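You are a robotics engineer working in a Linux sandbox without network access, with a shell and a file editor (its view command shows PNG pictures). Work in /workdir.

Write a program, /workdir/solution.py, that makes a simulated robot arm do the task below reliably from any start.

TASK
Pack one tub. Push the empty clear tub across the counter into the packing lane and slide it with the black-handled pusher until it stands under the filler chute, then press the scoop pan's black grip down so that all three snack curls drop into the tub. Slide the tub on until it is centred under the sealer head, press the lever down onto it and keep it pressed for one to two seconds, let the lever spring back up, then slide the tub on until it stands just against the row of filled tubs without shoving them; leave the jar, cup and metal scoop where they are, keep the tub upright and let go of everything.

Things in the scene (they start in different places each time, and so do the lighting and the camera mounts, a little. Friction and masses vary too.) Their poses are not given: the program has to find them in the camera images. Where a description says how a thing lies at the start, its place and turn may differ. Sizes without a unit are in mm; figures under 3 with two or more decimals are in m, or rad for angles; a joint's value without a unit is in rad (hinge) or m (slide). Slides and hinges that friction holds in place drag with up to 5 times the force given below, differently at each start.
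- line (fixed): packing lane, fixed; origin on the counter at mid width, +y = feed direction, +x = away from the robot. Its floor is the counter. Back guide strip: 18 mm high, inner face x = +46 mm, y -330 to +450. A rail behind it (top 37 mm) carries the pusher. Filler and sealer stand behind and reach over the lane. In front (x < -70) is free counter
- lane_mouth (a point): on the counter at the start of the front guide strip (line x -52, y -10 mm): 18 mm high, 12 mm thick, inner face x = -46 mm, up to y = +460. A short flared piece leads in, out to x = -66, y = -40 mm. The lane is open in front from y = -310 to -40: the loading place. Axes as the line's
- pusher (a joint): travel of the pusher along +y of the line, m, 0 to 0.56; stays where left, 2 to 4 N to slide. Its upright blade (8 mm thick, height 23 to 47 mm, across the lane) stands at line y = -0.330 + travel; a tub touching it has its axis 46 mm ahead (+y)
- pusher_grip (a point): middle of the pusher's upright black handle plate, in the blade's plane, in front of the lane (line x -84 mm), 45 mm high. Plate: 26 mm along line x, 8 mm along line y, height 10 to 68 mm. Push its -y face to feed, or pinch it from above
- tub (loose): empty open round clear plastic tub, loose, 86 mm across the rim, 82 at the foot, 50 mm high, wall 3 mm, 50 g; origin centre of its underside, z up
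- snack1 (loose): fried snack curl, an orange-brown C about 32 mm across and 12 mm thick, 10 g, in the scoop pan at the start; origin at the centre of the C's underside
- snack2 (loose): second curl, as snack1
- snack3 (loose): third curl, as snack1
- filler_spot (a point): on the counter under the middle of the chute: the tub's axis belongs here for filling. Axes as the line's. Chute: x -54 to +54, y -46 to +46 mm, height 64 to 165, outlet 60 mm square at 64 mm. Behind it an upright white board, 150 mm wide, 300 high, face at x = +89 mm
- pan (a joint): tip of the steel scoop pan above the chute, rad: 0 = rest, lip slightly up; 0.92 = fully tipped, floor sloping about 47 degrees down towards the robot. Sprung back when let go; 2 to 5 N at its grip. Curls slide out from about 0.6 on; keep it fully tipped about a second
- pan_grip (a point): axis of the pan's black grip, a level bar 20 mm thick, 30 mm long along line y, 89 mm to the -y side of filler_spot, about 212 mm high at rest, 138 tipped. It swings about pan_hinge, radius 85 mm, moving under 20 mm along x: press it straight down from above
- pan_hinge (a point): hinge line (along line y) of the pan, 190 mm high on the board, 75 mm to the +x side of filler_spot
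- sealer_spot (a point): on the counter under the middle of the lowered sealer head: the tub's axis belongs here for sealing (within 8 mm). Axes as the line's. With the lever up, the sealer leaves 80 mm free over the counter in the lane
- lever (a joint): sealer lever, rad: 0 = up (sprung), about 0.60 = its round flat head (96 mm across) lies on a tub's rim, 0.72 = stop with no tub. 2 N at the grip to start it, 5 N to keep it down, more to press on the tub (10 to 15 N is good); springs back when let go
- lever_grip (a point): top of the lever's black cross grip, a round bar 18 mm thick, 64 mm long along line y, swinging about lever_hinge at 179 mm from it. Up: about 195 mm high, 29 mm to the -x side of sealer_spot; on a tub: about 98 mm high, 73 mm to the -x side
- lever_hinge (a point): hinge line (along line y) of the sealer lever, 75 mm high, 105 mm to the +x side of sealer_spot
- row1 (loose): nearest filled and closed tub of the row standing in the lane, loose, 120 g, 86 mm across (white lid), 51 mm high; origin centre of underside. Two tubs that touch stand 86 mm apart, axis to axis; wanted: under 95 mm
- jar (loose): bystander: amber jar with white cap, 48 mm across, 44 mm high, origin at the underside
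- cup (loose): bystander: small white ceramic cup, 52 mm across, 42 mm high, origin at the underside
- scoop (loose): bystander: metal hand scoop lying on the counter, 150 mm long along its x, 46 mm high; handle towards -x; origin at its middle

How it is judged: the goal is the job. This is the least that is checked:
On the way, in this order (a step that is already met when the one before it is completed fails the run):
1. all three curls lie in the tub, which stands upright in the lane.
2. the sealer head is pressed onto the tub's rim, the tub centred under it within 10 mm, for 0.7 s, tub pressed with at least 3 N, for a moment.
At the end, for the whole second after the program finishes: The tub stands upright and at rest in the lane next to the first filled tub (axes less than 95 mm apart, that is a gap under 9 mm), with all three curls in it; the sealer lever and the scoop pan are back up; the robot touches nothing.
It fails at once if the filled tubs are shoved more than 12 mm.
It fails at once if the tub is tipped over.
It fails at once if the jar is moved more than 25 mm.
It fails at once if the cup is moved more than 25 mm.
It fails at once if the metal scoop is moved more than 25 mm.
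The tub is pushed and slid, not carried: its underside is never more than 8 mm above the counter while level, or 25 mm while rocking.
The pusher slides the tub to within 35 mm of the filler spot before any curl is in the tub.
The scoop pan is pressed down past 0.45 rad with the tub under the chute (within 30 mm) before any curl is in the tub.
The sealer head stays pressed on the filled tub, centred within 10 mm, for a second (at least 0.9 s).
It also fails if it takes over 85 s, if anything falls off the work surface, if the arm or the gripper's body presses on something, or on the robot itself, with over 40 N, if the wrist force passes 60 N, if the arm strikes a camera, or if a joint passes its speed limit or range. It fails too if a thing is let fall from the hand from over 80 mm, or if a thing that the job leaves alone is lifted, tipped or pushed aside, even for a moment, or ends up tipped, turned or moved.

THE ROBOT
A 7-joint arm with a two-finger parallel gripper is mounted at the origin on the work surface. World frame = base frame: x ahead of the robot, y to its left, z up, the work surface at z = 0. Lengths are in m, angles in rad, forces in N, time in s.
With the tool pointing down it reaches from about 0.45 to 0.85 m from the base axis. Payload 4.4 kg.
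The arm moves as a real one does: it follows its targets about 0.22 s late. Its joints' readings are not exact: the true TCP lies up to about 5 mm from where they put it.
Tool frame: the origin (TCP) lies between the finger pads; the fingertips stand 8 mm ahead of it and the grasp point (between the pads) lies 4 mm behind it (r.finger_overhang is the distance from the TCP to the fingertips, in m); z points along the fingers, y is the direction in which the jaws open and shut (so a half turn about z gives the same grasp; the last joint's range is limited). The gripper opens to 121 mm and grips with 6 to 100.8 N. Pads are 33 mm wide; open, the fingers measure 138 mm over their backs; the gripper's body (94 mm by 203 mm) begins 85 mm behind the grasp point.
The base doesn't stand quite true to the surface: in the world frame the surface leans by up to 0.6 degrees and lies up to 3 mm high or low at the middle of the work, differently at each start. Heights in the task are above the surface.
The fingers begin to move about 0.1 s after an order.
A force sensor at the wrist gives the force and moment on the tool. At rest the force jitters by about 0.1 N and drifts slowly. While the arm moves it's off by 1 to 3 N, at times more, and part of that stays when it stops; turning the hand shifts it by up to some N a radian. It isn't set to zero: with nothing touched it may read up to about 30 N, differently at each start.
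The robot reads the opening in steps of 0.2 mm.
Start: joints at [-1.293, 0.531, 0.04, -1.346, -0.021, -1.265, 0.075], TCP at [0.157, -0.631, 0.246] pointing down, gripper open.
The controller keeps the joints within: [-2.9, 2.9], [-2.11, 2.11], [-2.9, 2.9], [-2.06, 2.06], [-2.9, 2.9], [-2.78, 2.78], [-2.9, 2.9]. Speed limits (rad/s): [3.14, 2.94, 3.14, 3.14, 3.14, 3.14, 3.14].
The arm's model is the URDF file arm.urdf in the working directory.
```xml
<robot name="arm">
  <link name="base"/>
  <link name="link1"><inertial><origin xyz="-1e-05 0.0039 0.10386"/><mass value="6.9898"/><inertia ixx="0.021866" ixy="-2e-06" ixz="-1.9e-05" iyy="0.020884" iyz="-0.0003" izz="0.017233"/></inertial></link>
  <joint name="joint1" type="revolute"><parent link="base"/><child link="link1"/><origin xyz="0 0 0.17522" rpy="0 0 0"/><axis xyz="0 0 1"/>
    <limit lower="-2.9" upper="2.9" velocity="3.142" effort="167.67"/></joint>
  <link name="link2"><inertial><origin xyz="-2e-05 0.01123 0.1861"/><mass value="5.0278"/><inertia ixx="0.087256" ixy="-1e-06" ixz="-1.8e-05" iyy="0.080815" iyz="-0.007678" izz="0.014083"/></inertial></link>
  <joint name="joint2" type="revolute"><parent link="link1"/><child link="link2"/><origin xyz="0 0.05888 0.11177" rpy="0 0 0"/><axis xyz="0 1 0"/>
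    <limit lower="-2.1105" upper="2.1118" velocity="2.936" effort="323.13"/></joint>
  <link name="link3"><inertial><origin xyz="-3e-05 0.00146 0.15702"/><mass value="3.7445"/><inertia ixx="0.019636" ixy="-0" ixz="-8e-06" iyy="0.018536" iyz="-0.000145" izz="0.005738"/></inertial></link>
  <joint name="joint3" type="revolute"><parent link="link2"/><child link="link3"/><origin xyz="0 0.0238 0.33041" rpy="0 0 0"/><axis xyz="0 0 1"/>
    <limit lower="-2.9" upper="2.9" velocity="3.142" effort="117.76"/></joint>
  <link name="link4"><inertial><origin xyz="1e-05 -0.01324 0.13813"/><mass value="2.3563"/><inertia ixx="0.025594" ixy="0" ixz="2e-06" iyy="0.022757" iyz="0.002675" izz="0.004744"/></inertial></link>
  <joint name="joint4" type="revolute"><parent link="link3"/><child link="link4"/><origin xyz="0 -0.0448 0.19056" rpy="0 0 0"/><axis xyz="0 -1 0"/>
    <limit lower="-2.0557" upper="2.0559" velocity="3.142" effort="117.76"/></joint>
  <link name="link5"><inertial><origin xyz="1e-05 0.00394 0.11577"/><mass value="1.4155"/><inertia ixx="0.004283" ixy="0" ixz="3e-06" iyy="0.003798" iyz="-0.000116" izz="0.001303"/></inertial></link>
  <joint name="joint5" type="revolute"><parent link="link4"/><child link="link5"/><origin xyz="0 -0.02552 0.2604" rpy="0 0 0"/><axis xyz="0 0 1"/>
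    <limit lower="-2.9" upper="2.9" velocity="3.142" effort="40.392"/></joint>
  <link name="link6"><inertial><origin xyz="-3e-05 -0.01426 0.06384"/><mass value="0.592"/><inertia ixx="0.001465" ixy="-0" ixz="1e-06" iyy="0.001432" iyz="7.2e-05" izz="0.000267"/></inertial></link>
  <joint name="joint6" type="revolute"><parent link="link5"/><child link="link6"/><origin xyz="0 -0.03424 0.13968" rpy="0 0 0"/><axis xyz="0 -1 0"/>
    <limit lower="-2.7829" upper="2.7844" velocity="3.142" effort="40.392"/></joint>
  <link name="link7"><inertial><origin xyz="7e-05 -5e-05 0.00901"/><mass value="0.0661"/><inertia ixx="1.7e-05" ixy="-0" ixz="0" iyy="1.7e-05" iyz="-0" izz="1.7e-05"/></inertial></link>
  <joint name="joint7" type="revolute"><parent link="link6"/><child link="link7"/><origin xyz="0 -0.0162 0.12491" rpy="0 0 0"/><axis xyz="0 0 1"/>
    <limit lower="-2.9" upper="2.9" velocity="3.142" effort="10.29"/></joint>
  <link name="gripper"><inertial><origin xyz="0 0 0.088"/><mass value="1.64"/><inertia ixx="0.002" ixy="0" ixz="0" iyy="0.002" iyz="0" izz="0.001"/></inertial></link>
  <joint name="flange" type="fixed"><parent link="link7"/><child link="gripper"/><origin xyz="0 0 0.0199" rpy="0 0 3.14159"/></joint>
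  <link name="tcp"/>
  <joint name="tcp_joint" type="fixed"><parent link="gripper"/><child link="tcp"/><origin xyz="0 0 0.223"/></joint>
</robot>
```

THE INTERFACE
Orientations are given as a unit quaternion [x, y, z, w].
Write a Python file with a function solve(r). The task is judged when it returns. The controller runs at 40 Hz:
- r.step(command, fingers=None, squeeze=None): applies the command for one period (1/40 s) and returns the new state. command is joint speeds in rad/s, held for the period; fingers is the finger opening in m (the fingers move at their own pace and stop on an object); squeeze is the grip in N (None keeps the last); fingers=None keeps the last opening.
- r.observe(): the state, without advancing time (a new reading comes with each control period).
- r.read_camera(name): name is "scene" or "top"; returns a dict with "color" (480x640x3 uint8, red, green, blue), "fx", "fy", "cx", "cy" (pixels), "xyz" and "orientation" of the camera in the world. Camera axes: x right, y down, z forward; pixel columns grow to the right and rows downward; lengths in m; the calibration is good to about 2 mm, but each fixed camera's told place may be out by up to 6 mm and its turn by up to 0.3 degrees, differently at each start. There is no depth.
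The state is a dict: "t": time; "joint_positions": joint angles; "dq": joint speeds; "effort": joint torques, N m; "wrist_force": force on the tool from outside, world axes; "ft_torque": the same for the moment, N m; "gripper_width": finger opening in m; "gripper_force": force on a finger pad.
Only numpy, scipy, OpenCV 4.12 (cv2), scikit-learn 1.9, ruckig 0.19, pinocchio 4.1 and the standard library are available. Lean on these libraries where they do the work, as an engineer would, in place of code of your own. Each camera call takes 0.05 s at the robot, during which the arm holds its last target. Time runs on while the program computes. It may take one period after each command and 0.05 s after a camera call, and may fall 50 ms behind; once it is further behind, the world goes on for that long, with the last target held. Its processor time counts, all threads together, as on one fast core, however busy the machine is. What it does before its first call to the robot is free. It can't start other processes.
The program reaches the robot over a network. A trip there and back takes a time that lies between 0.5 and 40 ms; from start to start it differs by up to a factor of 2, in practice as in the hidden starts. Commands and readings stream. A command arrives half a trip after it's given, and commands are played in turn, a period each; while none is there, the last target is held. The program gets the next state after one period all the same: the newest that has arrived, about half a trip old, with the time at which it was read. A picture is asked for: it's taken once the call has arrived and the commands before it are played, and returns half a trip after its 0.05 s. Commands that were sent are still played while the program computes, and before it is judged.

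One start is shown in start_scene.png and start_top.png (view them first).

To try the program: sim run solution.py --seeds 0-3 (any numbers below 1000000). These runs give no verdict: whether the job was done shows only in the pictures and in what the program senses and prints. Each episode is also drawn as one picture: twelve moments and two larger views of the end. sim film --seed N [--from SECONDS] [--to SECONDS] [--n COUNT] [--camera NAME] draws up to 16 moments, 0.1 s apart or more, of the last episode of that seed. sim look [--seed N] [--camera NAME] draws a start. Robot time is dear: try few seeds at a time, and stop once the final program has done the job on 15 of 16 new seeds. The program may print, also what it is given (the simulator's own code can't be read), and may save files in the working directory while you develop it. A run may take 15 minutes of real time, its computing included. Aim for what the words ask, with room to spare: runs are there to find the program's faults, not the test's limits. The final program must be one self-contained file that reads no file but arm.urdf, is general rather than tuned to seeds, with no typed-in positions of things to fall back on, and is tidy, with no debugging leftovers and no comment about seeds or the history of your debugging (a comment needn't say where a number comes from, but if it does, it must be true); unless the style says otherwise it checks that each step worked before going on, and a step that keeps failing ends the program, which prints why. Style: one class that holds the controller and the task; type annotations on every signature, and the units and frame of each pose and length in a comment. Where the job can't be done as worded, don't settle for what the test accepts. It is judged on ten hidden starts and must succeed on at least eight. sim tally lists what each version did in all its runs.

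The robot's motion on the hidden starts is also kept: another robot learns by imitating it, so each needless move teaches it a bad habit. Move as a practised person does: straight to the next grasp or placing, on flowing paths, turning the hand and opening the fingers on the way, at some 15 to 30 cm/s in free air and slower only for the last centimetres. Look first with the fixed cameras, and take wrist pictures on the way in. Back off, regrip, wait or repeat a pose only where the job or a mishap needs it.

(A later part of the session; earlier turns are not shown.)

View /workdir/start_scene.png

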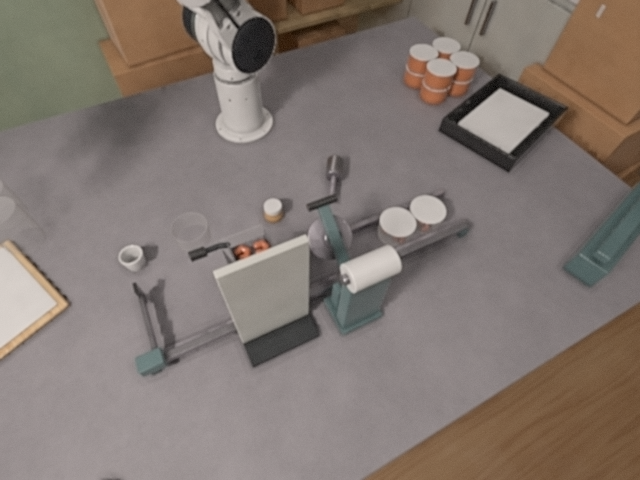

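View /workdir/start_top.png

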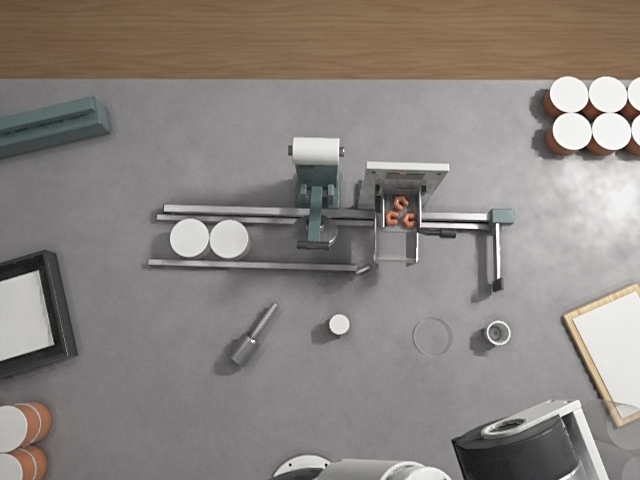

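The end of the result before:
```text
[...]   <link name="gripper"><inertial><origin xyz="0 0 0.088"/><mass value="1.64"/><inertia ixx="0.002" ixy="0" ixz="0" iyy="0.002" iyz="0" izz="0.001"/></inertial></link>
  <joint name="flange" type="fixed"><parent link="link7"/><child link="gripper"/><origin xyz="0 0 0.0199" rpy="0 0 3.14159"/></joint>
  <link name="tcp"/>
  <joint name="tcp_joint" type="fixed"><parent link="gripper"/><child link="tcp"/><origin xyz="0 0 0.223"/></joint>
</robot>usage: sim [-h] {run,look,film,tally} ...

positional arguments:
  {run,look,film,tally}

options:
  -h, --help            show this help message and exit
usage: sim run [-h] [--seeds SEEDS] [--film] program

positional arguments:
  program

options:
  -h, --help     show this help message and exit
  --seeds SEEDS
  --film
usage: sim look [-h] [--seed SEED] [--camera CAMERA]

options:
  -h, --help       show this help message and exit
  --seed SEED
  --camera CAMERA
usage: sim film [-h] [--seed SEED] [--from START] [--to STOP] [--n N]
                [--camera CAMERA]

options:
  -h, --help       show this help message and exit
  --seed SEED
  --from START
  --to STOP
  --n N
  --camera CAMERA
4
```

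```bash
cd /workdir; mkdir -p dev data; cat > dev/cap.py <<'E'
import numpy as np, pickle, time, os
def solve(r):
    d={'s':r.observe()}
    for n in ('top','scene'):
        d[n]=[r.read_camera(n) for _ in range(3)]
    print([a for a in dir(r) if not a.startswith('_')], r.finger_overhang)
    print({k:v for k,v in d['top'][0].items() if k!='color'});print({k:v for k,v in d['scene'][0].items() if k!='color'}); print(d['s'])
    pickle.dump(d,open('data/c_%.5f.pkl'%d['top'][0]['xyz'][0],'wb'))
E
time sim run dev/cap.py --seeds 0-3; ls data pics; sim look --seed 1 --camera top
```

```text
seed 0: ran (1.62 s)
  peaks (forces smoothed over 0.04 s; joint_speed as a share of its limit): {'wrist_N': 0.06, 'joint_speed': 0.0}
  printed:
    ['MotionError', 'finger_overhang', 'observe', 'read_camera', 'step'] 0.008
    {'fx': 561.9470920278701, 'fy': 561.9470920278701, 'cx': 327.6513036382782, 'cy': 238.13223581442418, 'xyz': array([ 0.31805809, -0.04838767,  1.26513377]), 'orientation': array([-0.70108437,  0.70647689, -0.06733889,  0.06954551])}
    {'fx': 386.5701989704115, 'fy': 386.5701989704115, 'cx': 312.6422821133086, 'cy': 236.96628420053148, 'xyz': array([ 0.91117263, -0.24779372,  0.82516811]), 'orientation': array([ 0.82435815,  0.49067986, -0.14089387, -0.24457275])}
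    {'t': 0.0, 'joint_positions': array([-1.29269949,  0.53120838,  0.04037125, -1.34648791, -0.02127117,
           -1.26501988,  0.07540476]), 'dq': array([-0.00143795, -0.0006044 , -0.0012921 , -0.00071425,  0.00098781,
            0.00303978,  0.00038151]), 'effort': array([-1.03151913e-01, -4.97017640e+01, -2.14945729e+00,  1.68284110e+01,
           -1.04633343e+00,  3.46272908e-02,  5.49130031e-03]), 'wrist_force': array([  8.47023584,  16.62976108, -27.87717359]), 'ft_torque': array([ 0.58009883, -0.01934468,  0.16327616]), 'gripper_force': 0.0, 'gripper_width': 0.12112}
seed 1: ran (1.62 s)
  peaks (forces smoothed over 0.04 s; joint_speed as a share of its limit): {'wrist_N': 0.02, 'joint_speed': 0.0}
  printed:
    ['MotionError', 'finger_overhang', 'observe', 'read_camera', 'step'] 0.008
    {'fx': 561.9470920278701, 'fy': 561.9470920278701, 'cx': 327.6513036382782, 'cy': 238.13223581442418, 'xyz': array([ 0.31008991, -0.03038749,  1.28593966]), 'orientation': array([-0.68861416,  0.71869878, -0.06702341,  0.06921311])}
    {'fx': 386.5701989704115, 'fy': 386.5701989704115, 'cx': 312.6422821133086, 'cy': 236.96628420053148, 'xyz': array([ 0.9207266 , -0.2664384 ,  0.78371732]), 'orientation': array([ 0.83176338,  0.46465013, -0.1480911 , -0.26521493])}
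    {'t': 0.0, 'joint_positions': array([-1.2927098 ,  0.53121169,  0.04036212, -1.34583268, -0.02127604,
           -1.26500939,  0.07539868]), 'dq': array([-1.48353809e-03,  5.16218387e-05,  1.61389153e-03,  2.04825662e-03,
            9.05279037e-04,  9.79468724e-04,  5.77742032e-04]), 'effort': array([ 3.64770249e-01, -4.98497847e+01, -1.97638662e+00,  1.82565410e+01,
           -1.00110499e+00,  2.56396101e-02,  5.65636624e-03]), 'wrist_force': array([  2.57313413, -15.60411425,  -7.18177385]), 'ft_torque': array([ 0.04449483, -0.02394951,  0.05575124]), 'gripper_force': 0.0, 'gripper_width': 0.12112}
seed 2: ran (1.62 s)
  peaks (forces smoothed over 0.04 s; joint_speed as a share of its limit): {'wrist_N': 0.03, 'joint_speed': 0.0}
  printed:
    ['MotionError', 'finger_overhang', 'observe', 'read_camera', 'step'] 0.008
    {'fx': 561.9470920278701, 'fy': 561.9470920278701, 'cx': 327.6513036382782, 'cy': 238.13223581442418, 'xyz': array([ 0.30844132, -0.02357185,  1.2901885 ]), 'orientation': array([ 0.70849486, -0.69865562,  0.07707723, -0.06304341])}
    {'fx': 386.5701989704115, 'fy': 386.5701989704115, 'cx': 312.6422821133086, 'cy': 236.96628420053148, 'xyz': array([ 0.92831168, -0.24125912,  0.80726443]), 'orientation': array([ 0.81950103,  0.49848146, -0.14947356, -0.23998323])}
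    {'t': 0.0, 'joint_positions': array([-1.29268975,  0.53188234,  0.04037002, -1.34648832, -0.02127221,
           -1.26501017,  0.07540079]), 'dq': array([ 0.00115089,  0.00066778,  0.00124986, -0.00161967,  0.00074168,
            0.0012558 ,  0.00049882]), 'effort': array([-2.13109542e-01, -4.61909337e+01, -2.19691351e+00,  1.68295309e+01,
           -1.05373211e+00,  3.68508831e-02, -1.04096375e-03]), 'wrist_force': array([ -0.6301688 ,  -6.15129038, -23.85703235]), 'ft_torque': array([ 0.10324346, -0.36341603,  0.09000317]), 'gripper_force': 0.0, 'gripper_width': 0.12112}
seed 3: ran (1.61 s)
  peaks (forces smoothed over 0.04 s; joint_speed as a share of its limit): {'wrist_N': 0.03, 'joint_speed': 0.0}
  printed:
    ['MotionError', 'finger_overhang', 'observe', 'read_camera', 'step'] 0.008
    {'fx': 561.9470920278701, 'fy': 561.9470920278701, 'cx': 327.6513036382782, 'cy': 238.13223581442418, 'xyz': array([ 0.31201341, -0.03432261,  1.28530284]), 'orientation': array([ 0.7121566 , -0.69639086,  0.05871629, -0.0665217 ])}
    {'fx': 386.5701989704115, 'fy': 386.5701989704115, 'cx': 312.6422821133086, 'cy': 236.96628420053148, 'xyz': array([ 0.92150799, -0.25481598,  0.81171584]), 'orientation': array([ 0.82467195,  0.49088334, -0.14230518, -0.24227869])}
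    {'t': 0.0, 'joint_positions': array([-1.2926848 ,  0.53188661,  0.04037183, -1.34582887, -0.02125922,
           -1.2650096 ,  0.07540171]), 'dq': array([ 1.56144768e-04,  8.58156570e-04, -1.17774623e-04, -1.36618116e-03,
           -6.15603586e-05, -2.93153838e-04,  1.86216525e-04]), 'effort': array([-4.73047209e-01, -4.64495870e+01, -2.34536092e+00,  1.82209705e+01,
           -1.07874140e+00,  1.42305129e-02,  6.51316903e-03]), 'wrist_force': array([ 7.77347753, -0.18077327,  0.43390497]), 'ft_torque': array([-0.00766744, -0.1015061 ,  0.06103454]), 'gripper_force': 0.0, 'gripper_width': 0.12112}
4 run
data:
c_0.30844.pkl
c_0.31009.pkl
c_0.31201.pkl
c_0.31806.pkl

pics:
picture: /workdir/pics/look_1.png

real	0m10.069s
user	0m0.042s
sys	0m0.008s
```

```bash
cd /workdir; ls -lt --time-style=full-iso data; cat > dev/cap.py <<'E'
import numpy as np, pickle
def solve(r):
    d={'s':r.observe()}
    for n in ('top','scene'):
        d[n]=[r.read_camera(n) for _ in range(4)]
    pickle.dump(d,open('data/last.pkl','wb'))
E
rm data/*; for s in $(seq 0 23); do sim run dev/cap.py --seeds $s >/dev/null; mv data/last.pkl data/s$s.pkl; done; ls data; python3 -c "
import pickle,cv2,numpy as np
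for n in ('top','scene'):
  ims=[pickle.load(open(f'data/s{s}.pkl','rb'))[n][0]['color'][:,:,::-1] for s in range(12)]
  cv2.imwrite(f'pics/m_{n}.png',np.vstack([np.hstack(ims[i:i+3]) for i in range(0,12,3)]))
"; sim tally
```

View /workdir/pics/m_top.png

View /workdir/pics/m_scene.png

```text
total 21616
-rw-r--r-- 1 agent agent 5531617 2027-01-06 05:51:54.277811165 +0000 c_0.31806.pkl
-rw-r--r-- 1 agent agent 5531617 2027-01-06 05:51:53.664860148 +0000 c_0.31009.pkl
-rw-r--r-- 1 agent agent 5531617 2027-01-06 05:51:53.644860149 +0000 c_0.30844.pkl
-rw-r--r-- 1 agent agent 5531617 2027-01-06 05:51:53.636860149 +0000 c_0.31201.pkl
s0.pkl
s1.pkl
s10.pkl
s11.pkl
s12.pkl
s13.pkl
s14.pkl
s15.pkl
s16.pkl
s17.pkl
s18.pkl
s19.pkl
s2.pkl
s20.pkl
s21.pkl
s22.pkl
s23.pkl
s3.pkl
s4.pkl
s5.pkl
s6.pkl
s7.pkl
s8.pkl
s9.pkl
version 1, dev/cap.py: 4 runs, on seeds 0-3; peak wrist force 0 N, highest fall 0 mm, largest shift of a thing to be left alone 0 mm
version 2, dev/cap.py: 24 runs, on seeds 0-23; peak wrist force 0 N, highest fall 0 mm, largest shift of a thing to be left alone 0 mm
The program as it stands hasn't run.
```

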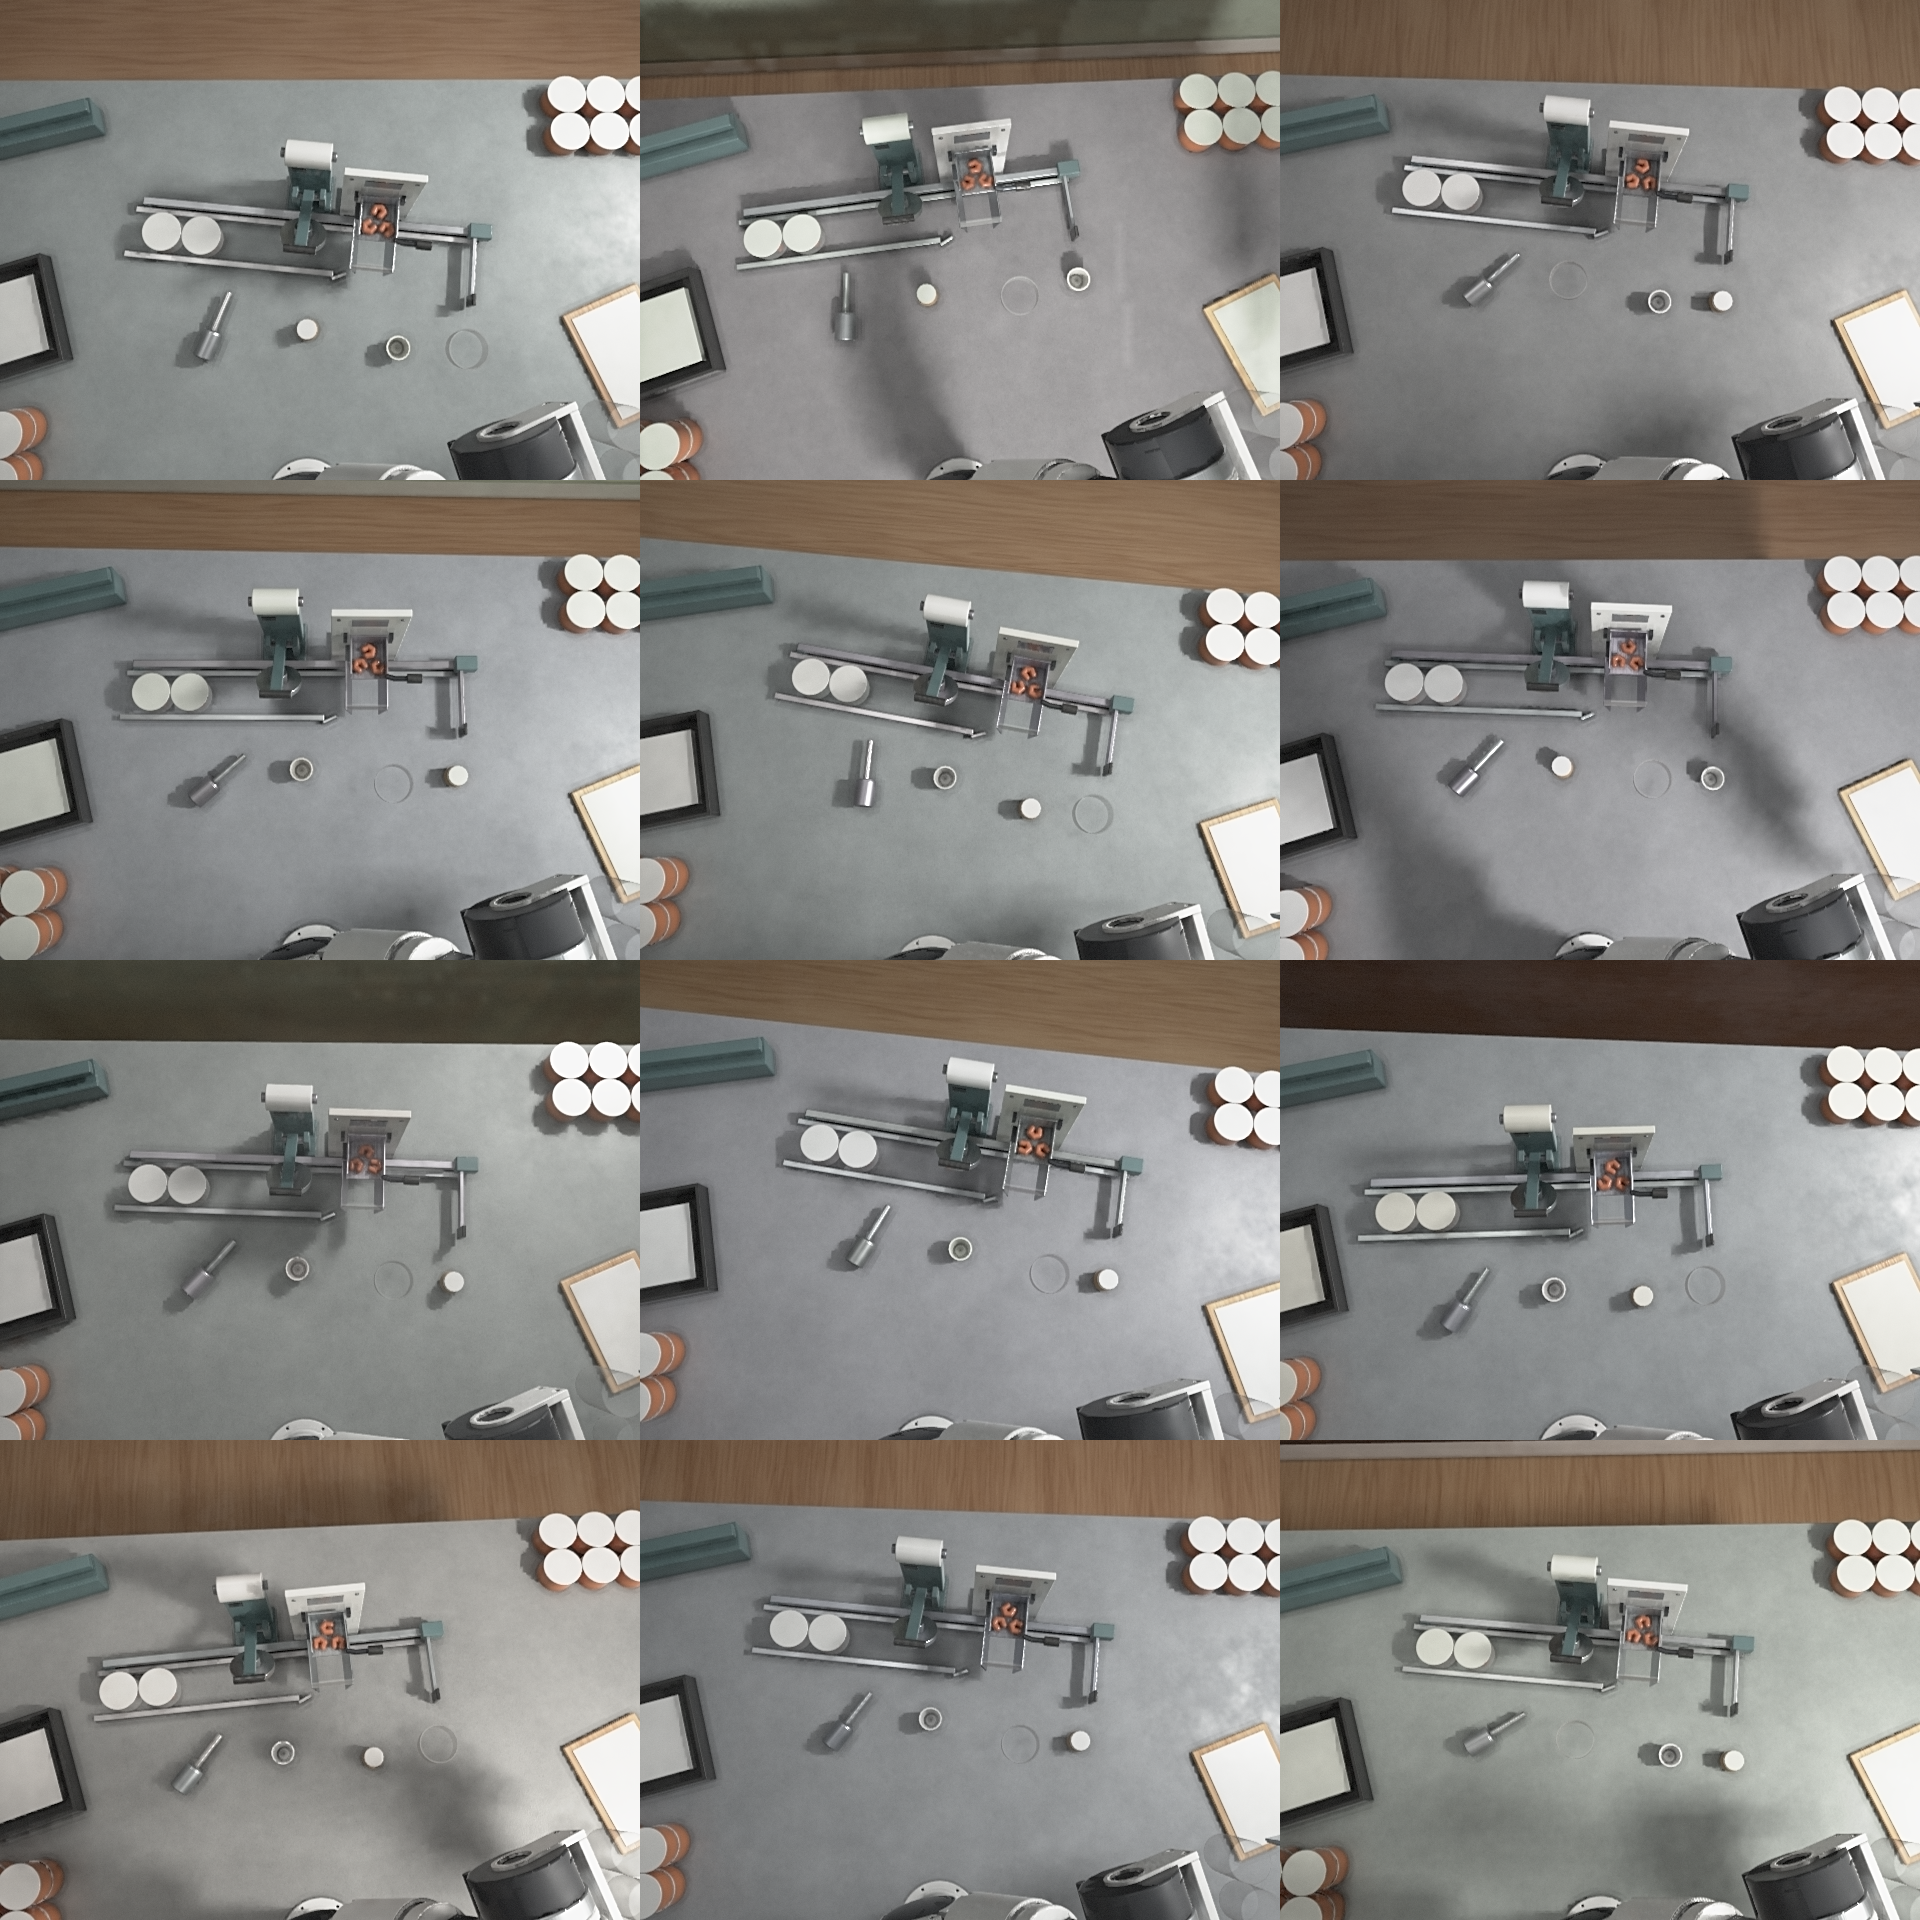

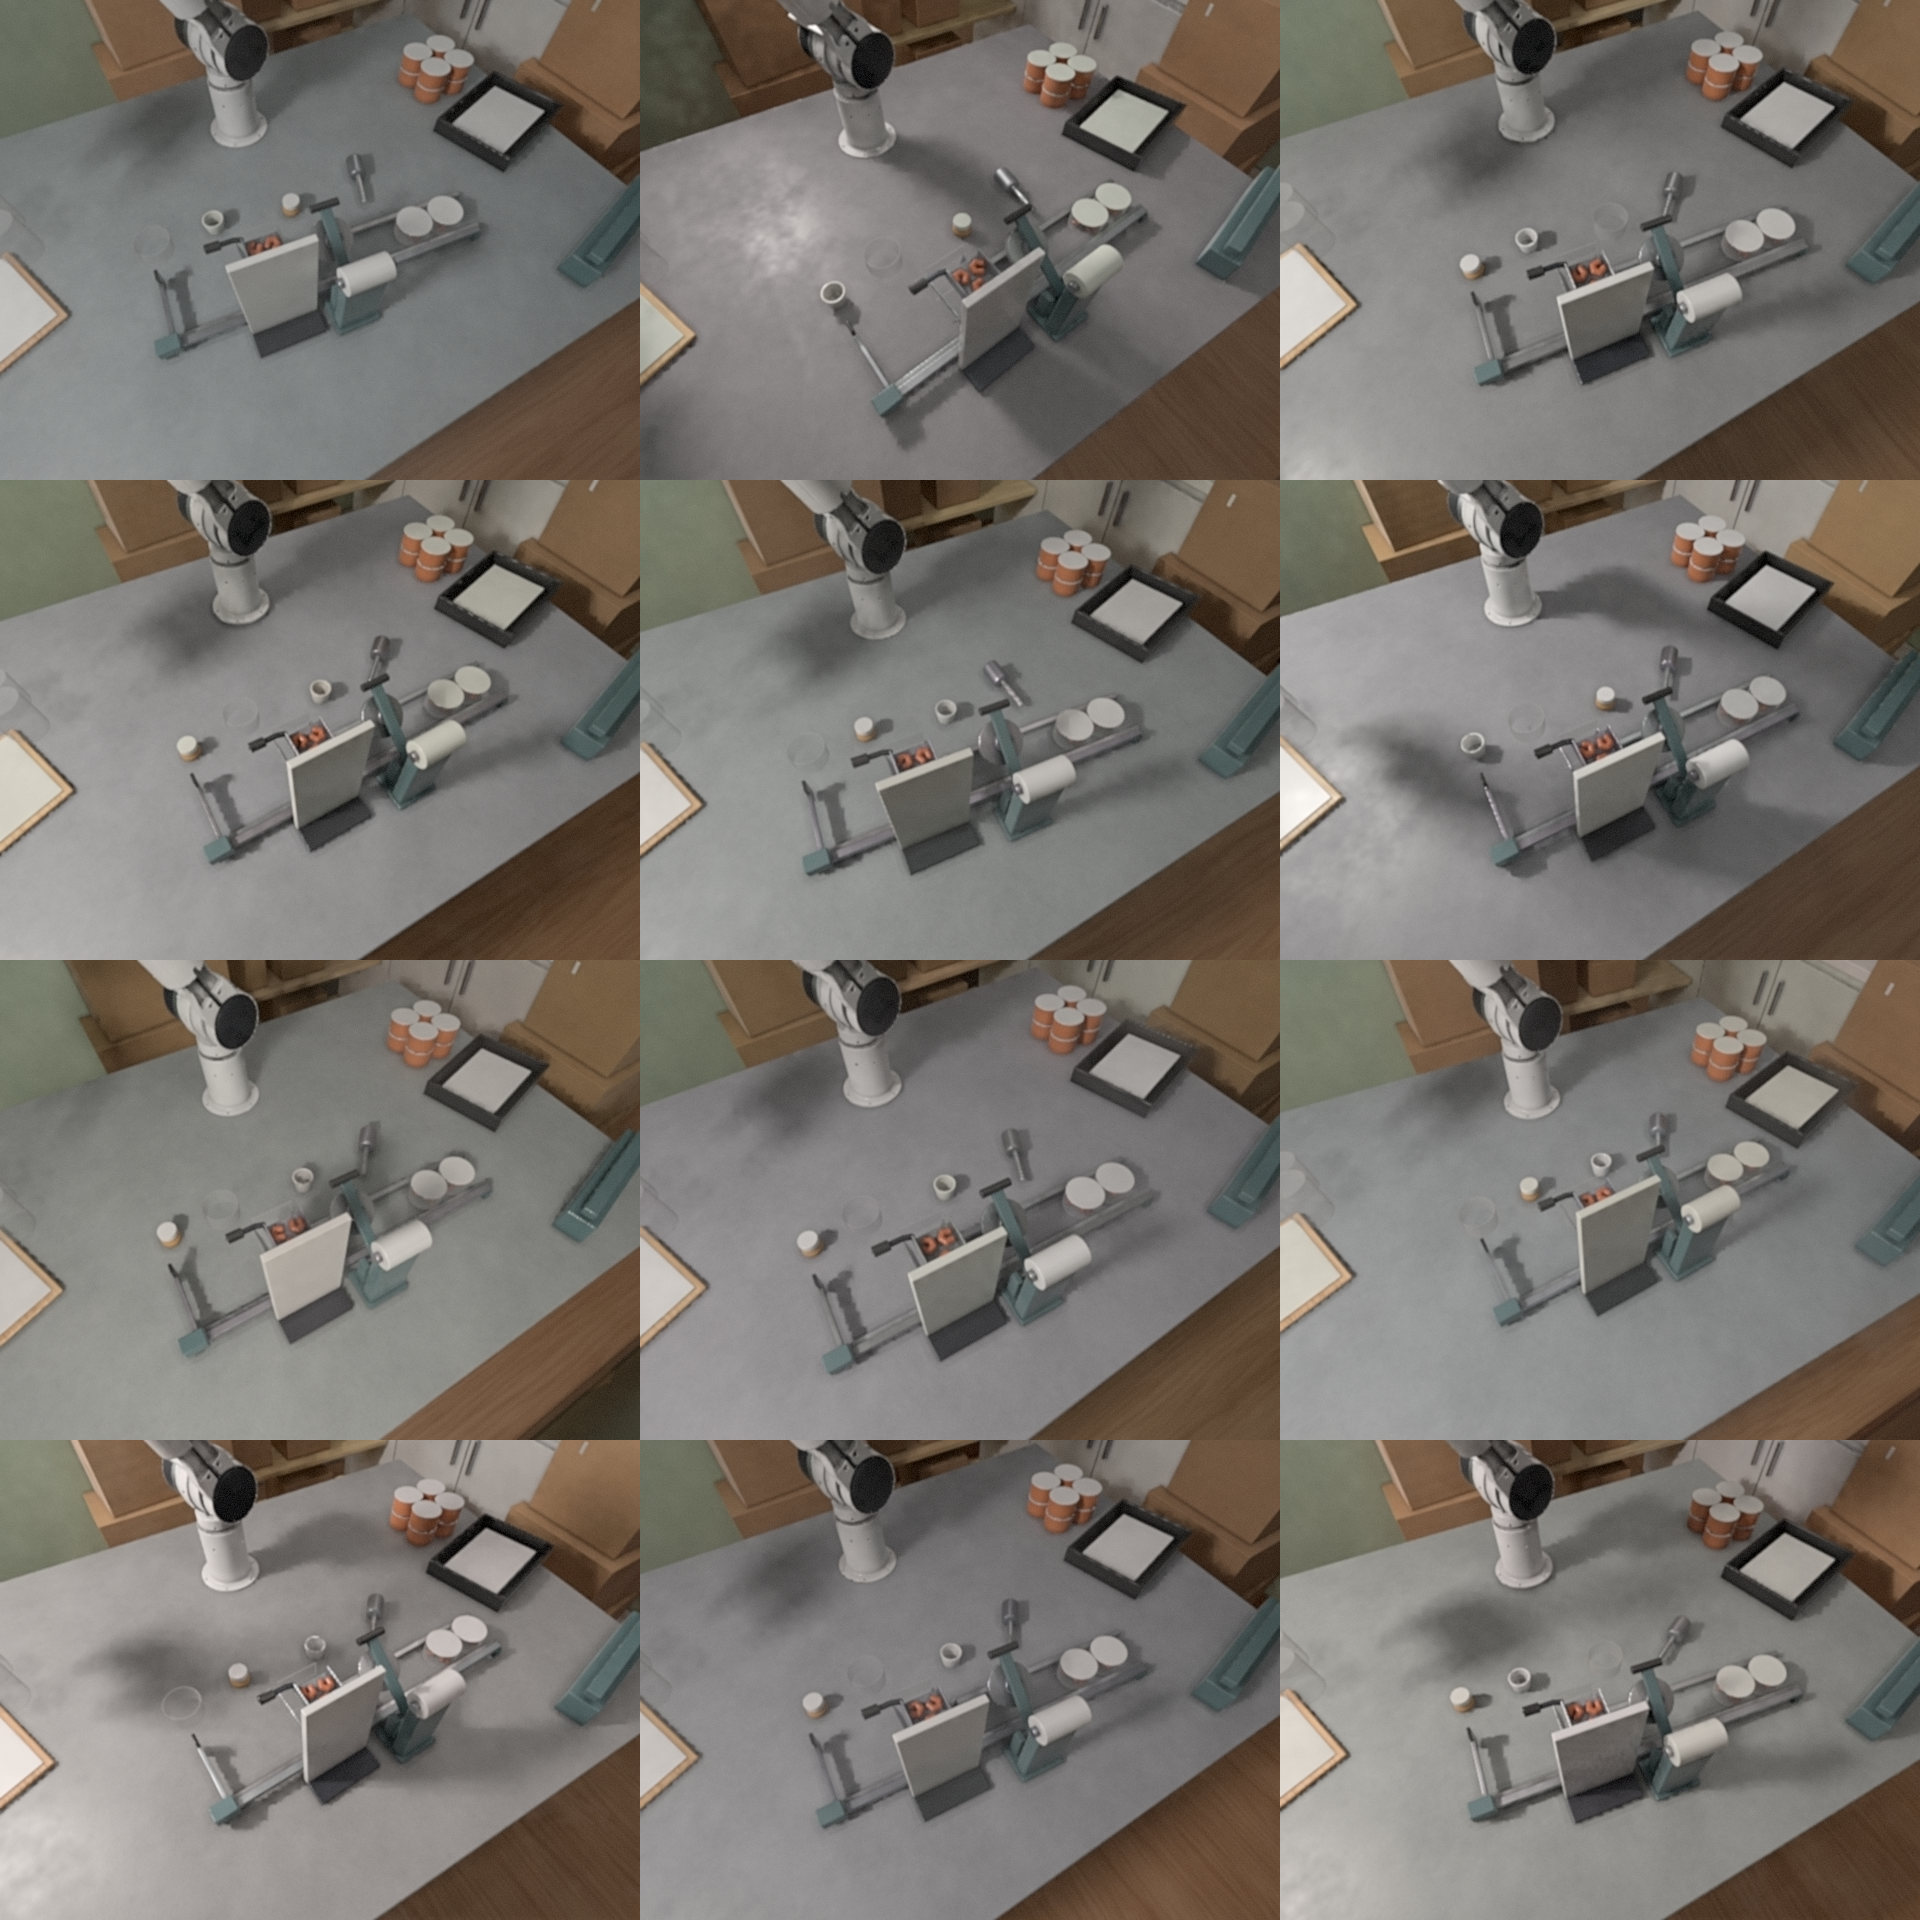

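```bash
cd /workdir; cat > dev/u.py <<'E'
import pickle,cv2,numpy as np
from scipy.spatial.transform import Rotation as Ro
def load(s): return pickle.load(open(f'/workdir/data/s{s}.pkl','rb'))
def avg(d,n): return np.mean([c['color'] for c in d[n]],0).astype(np.float32)
def proj(c,P):
    p=(np.asarray(P)-c['xyz'])@Ro.from_quat(c['orientation']).as_matrix()
    return np.stack([c['fx']*p[...,0]/p[...,2]+c['cx'],c['fy']*p[...,1]/p[...,2]+c['cy']],-1)
def back(c,uv,z):
    uv=np.asarray(uv,float)
    d=np.stack([(uv[...,0]-c['cx'])/c['fx'],(uv[...,1]-c['cy'])/c['fy'],np.ones(uv.shape[:-1])],-1)@Ro.from_quat(c['orientation']).as_matrix().T
    return c['xyz']+d*((z-c['xyz'][2])/d[...,2])[...,None]
def save(n,im): cv2.imwrite('/workdir/pics/'+n+'.png',np.clip(im,0,255).astype(np.uint8)[...,::-1] if im.ndim==3 else np.clip(im,0,255).astype(np.uint8))
E
cd dev; python3 -c "
from u import *
a=[]
for s in (0,11):
  d=load(s); print(np.std(d['top'][0]['color'].astype(float)-d['top'][1]['color'])/1.41,np.std(d['scene'][0]['color'].astype(float)-d['scene'][1]['color'])/1.41)
  a.append(cv2.resize(avg(d,'top')[110:385,110:510],None,fx=4,fy=4,interpolation=cv2.INTER_CUBIC))
save('z',np.vstack(a))
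a=[]
for s in (1,11):
  d=load(s)
  a.append(cv2.resize(avg(d,'scene')[160:425,130:530],None,fx=4,fy=4,interpolation=cv2.INTER_CUBIC)*1.2)
save('z2',np.vstack(a))
"
```

View /workdir/pics/z.png

View /workdir/pics/z2.png

```text
1.4157816809619064 1.9721789734000403
1.4411625942340132 1.9359007446938075
```

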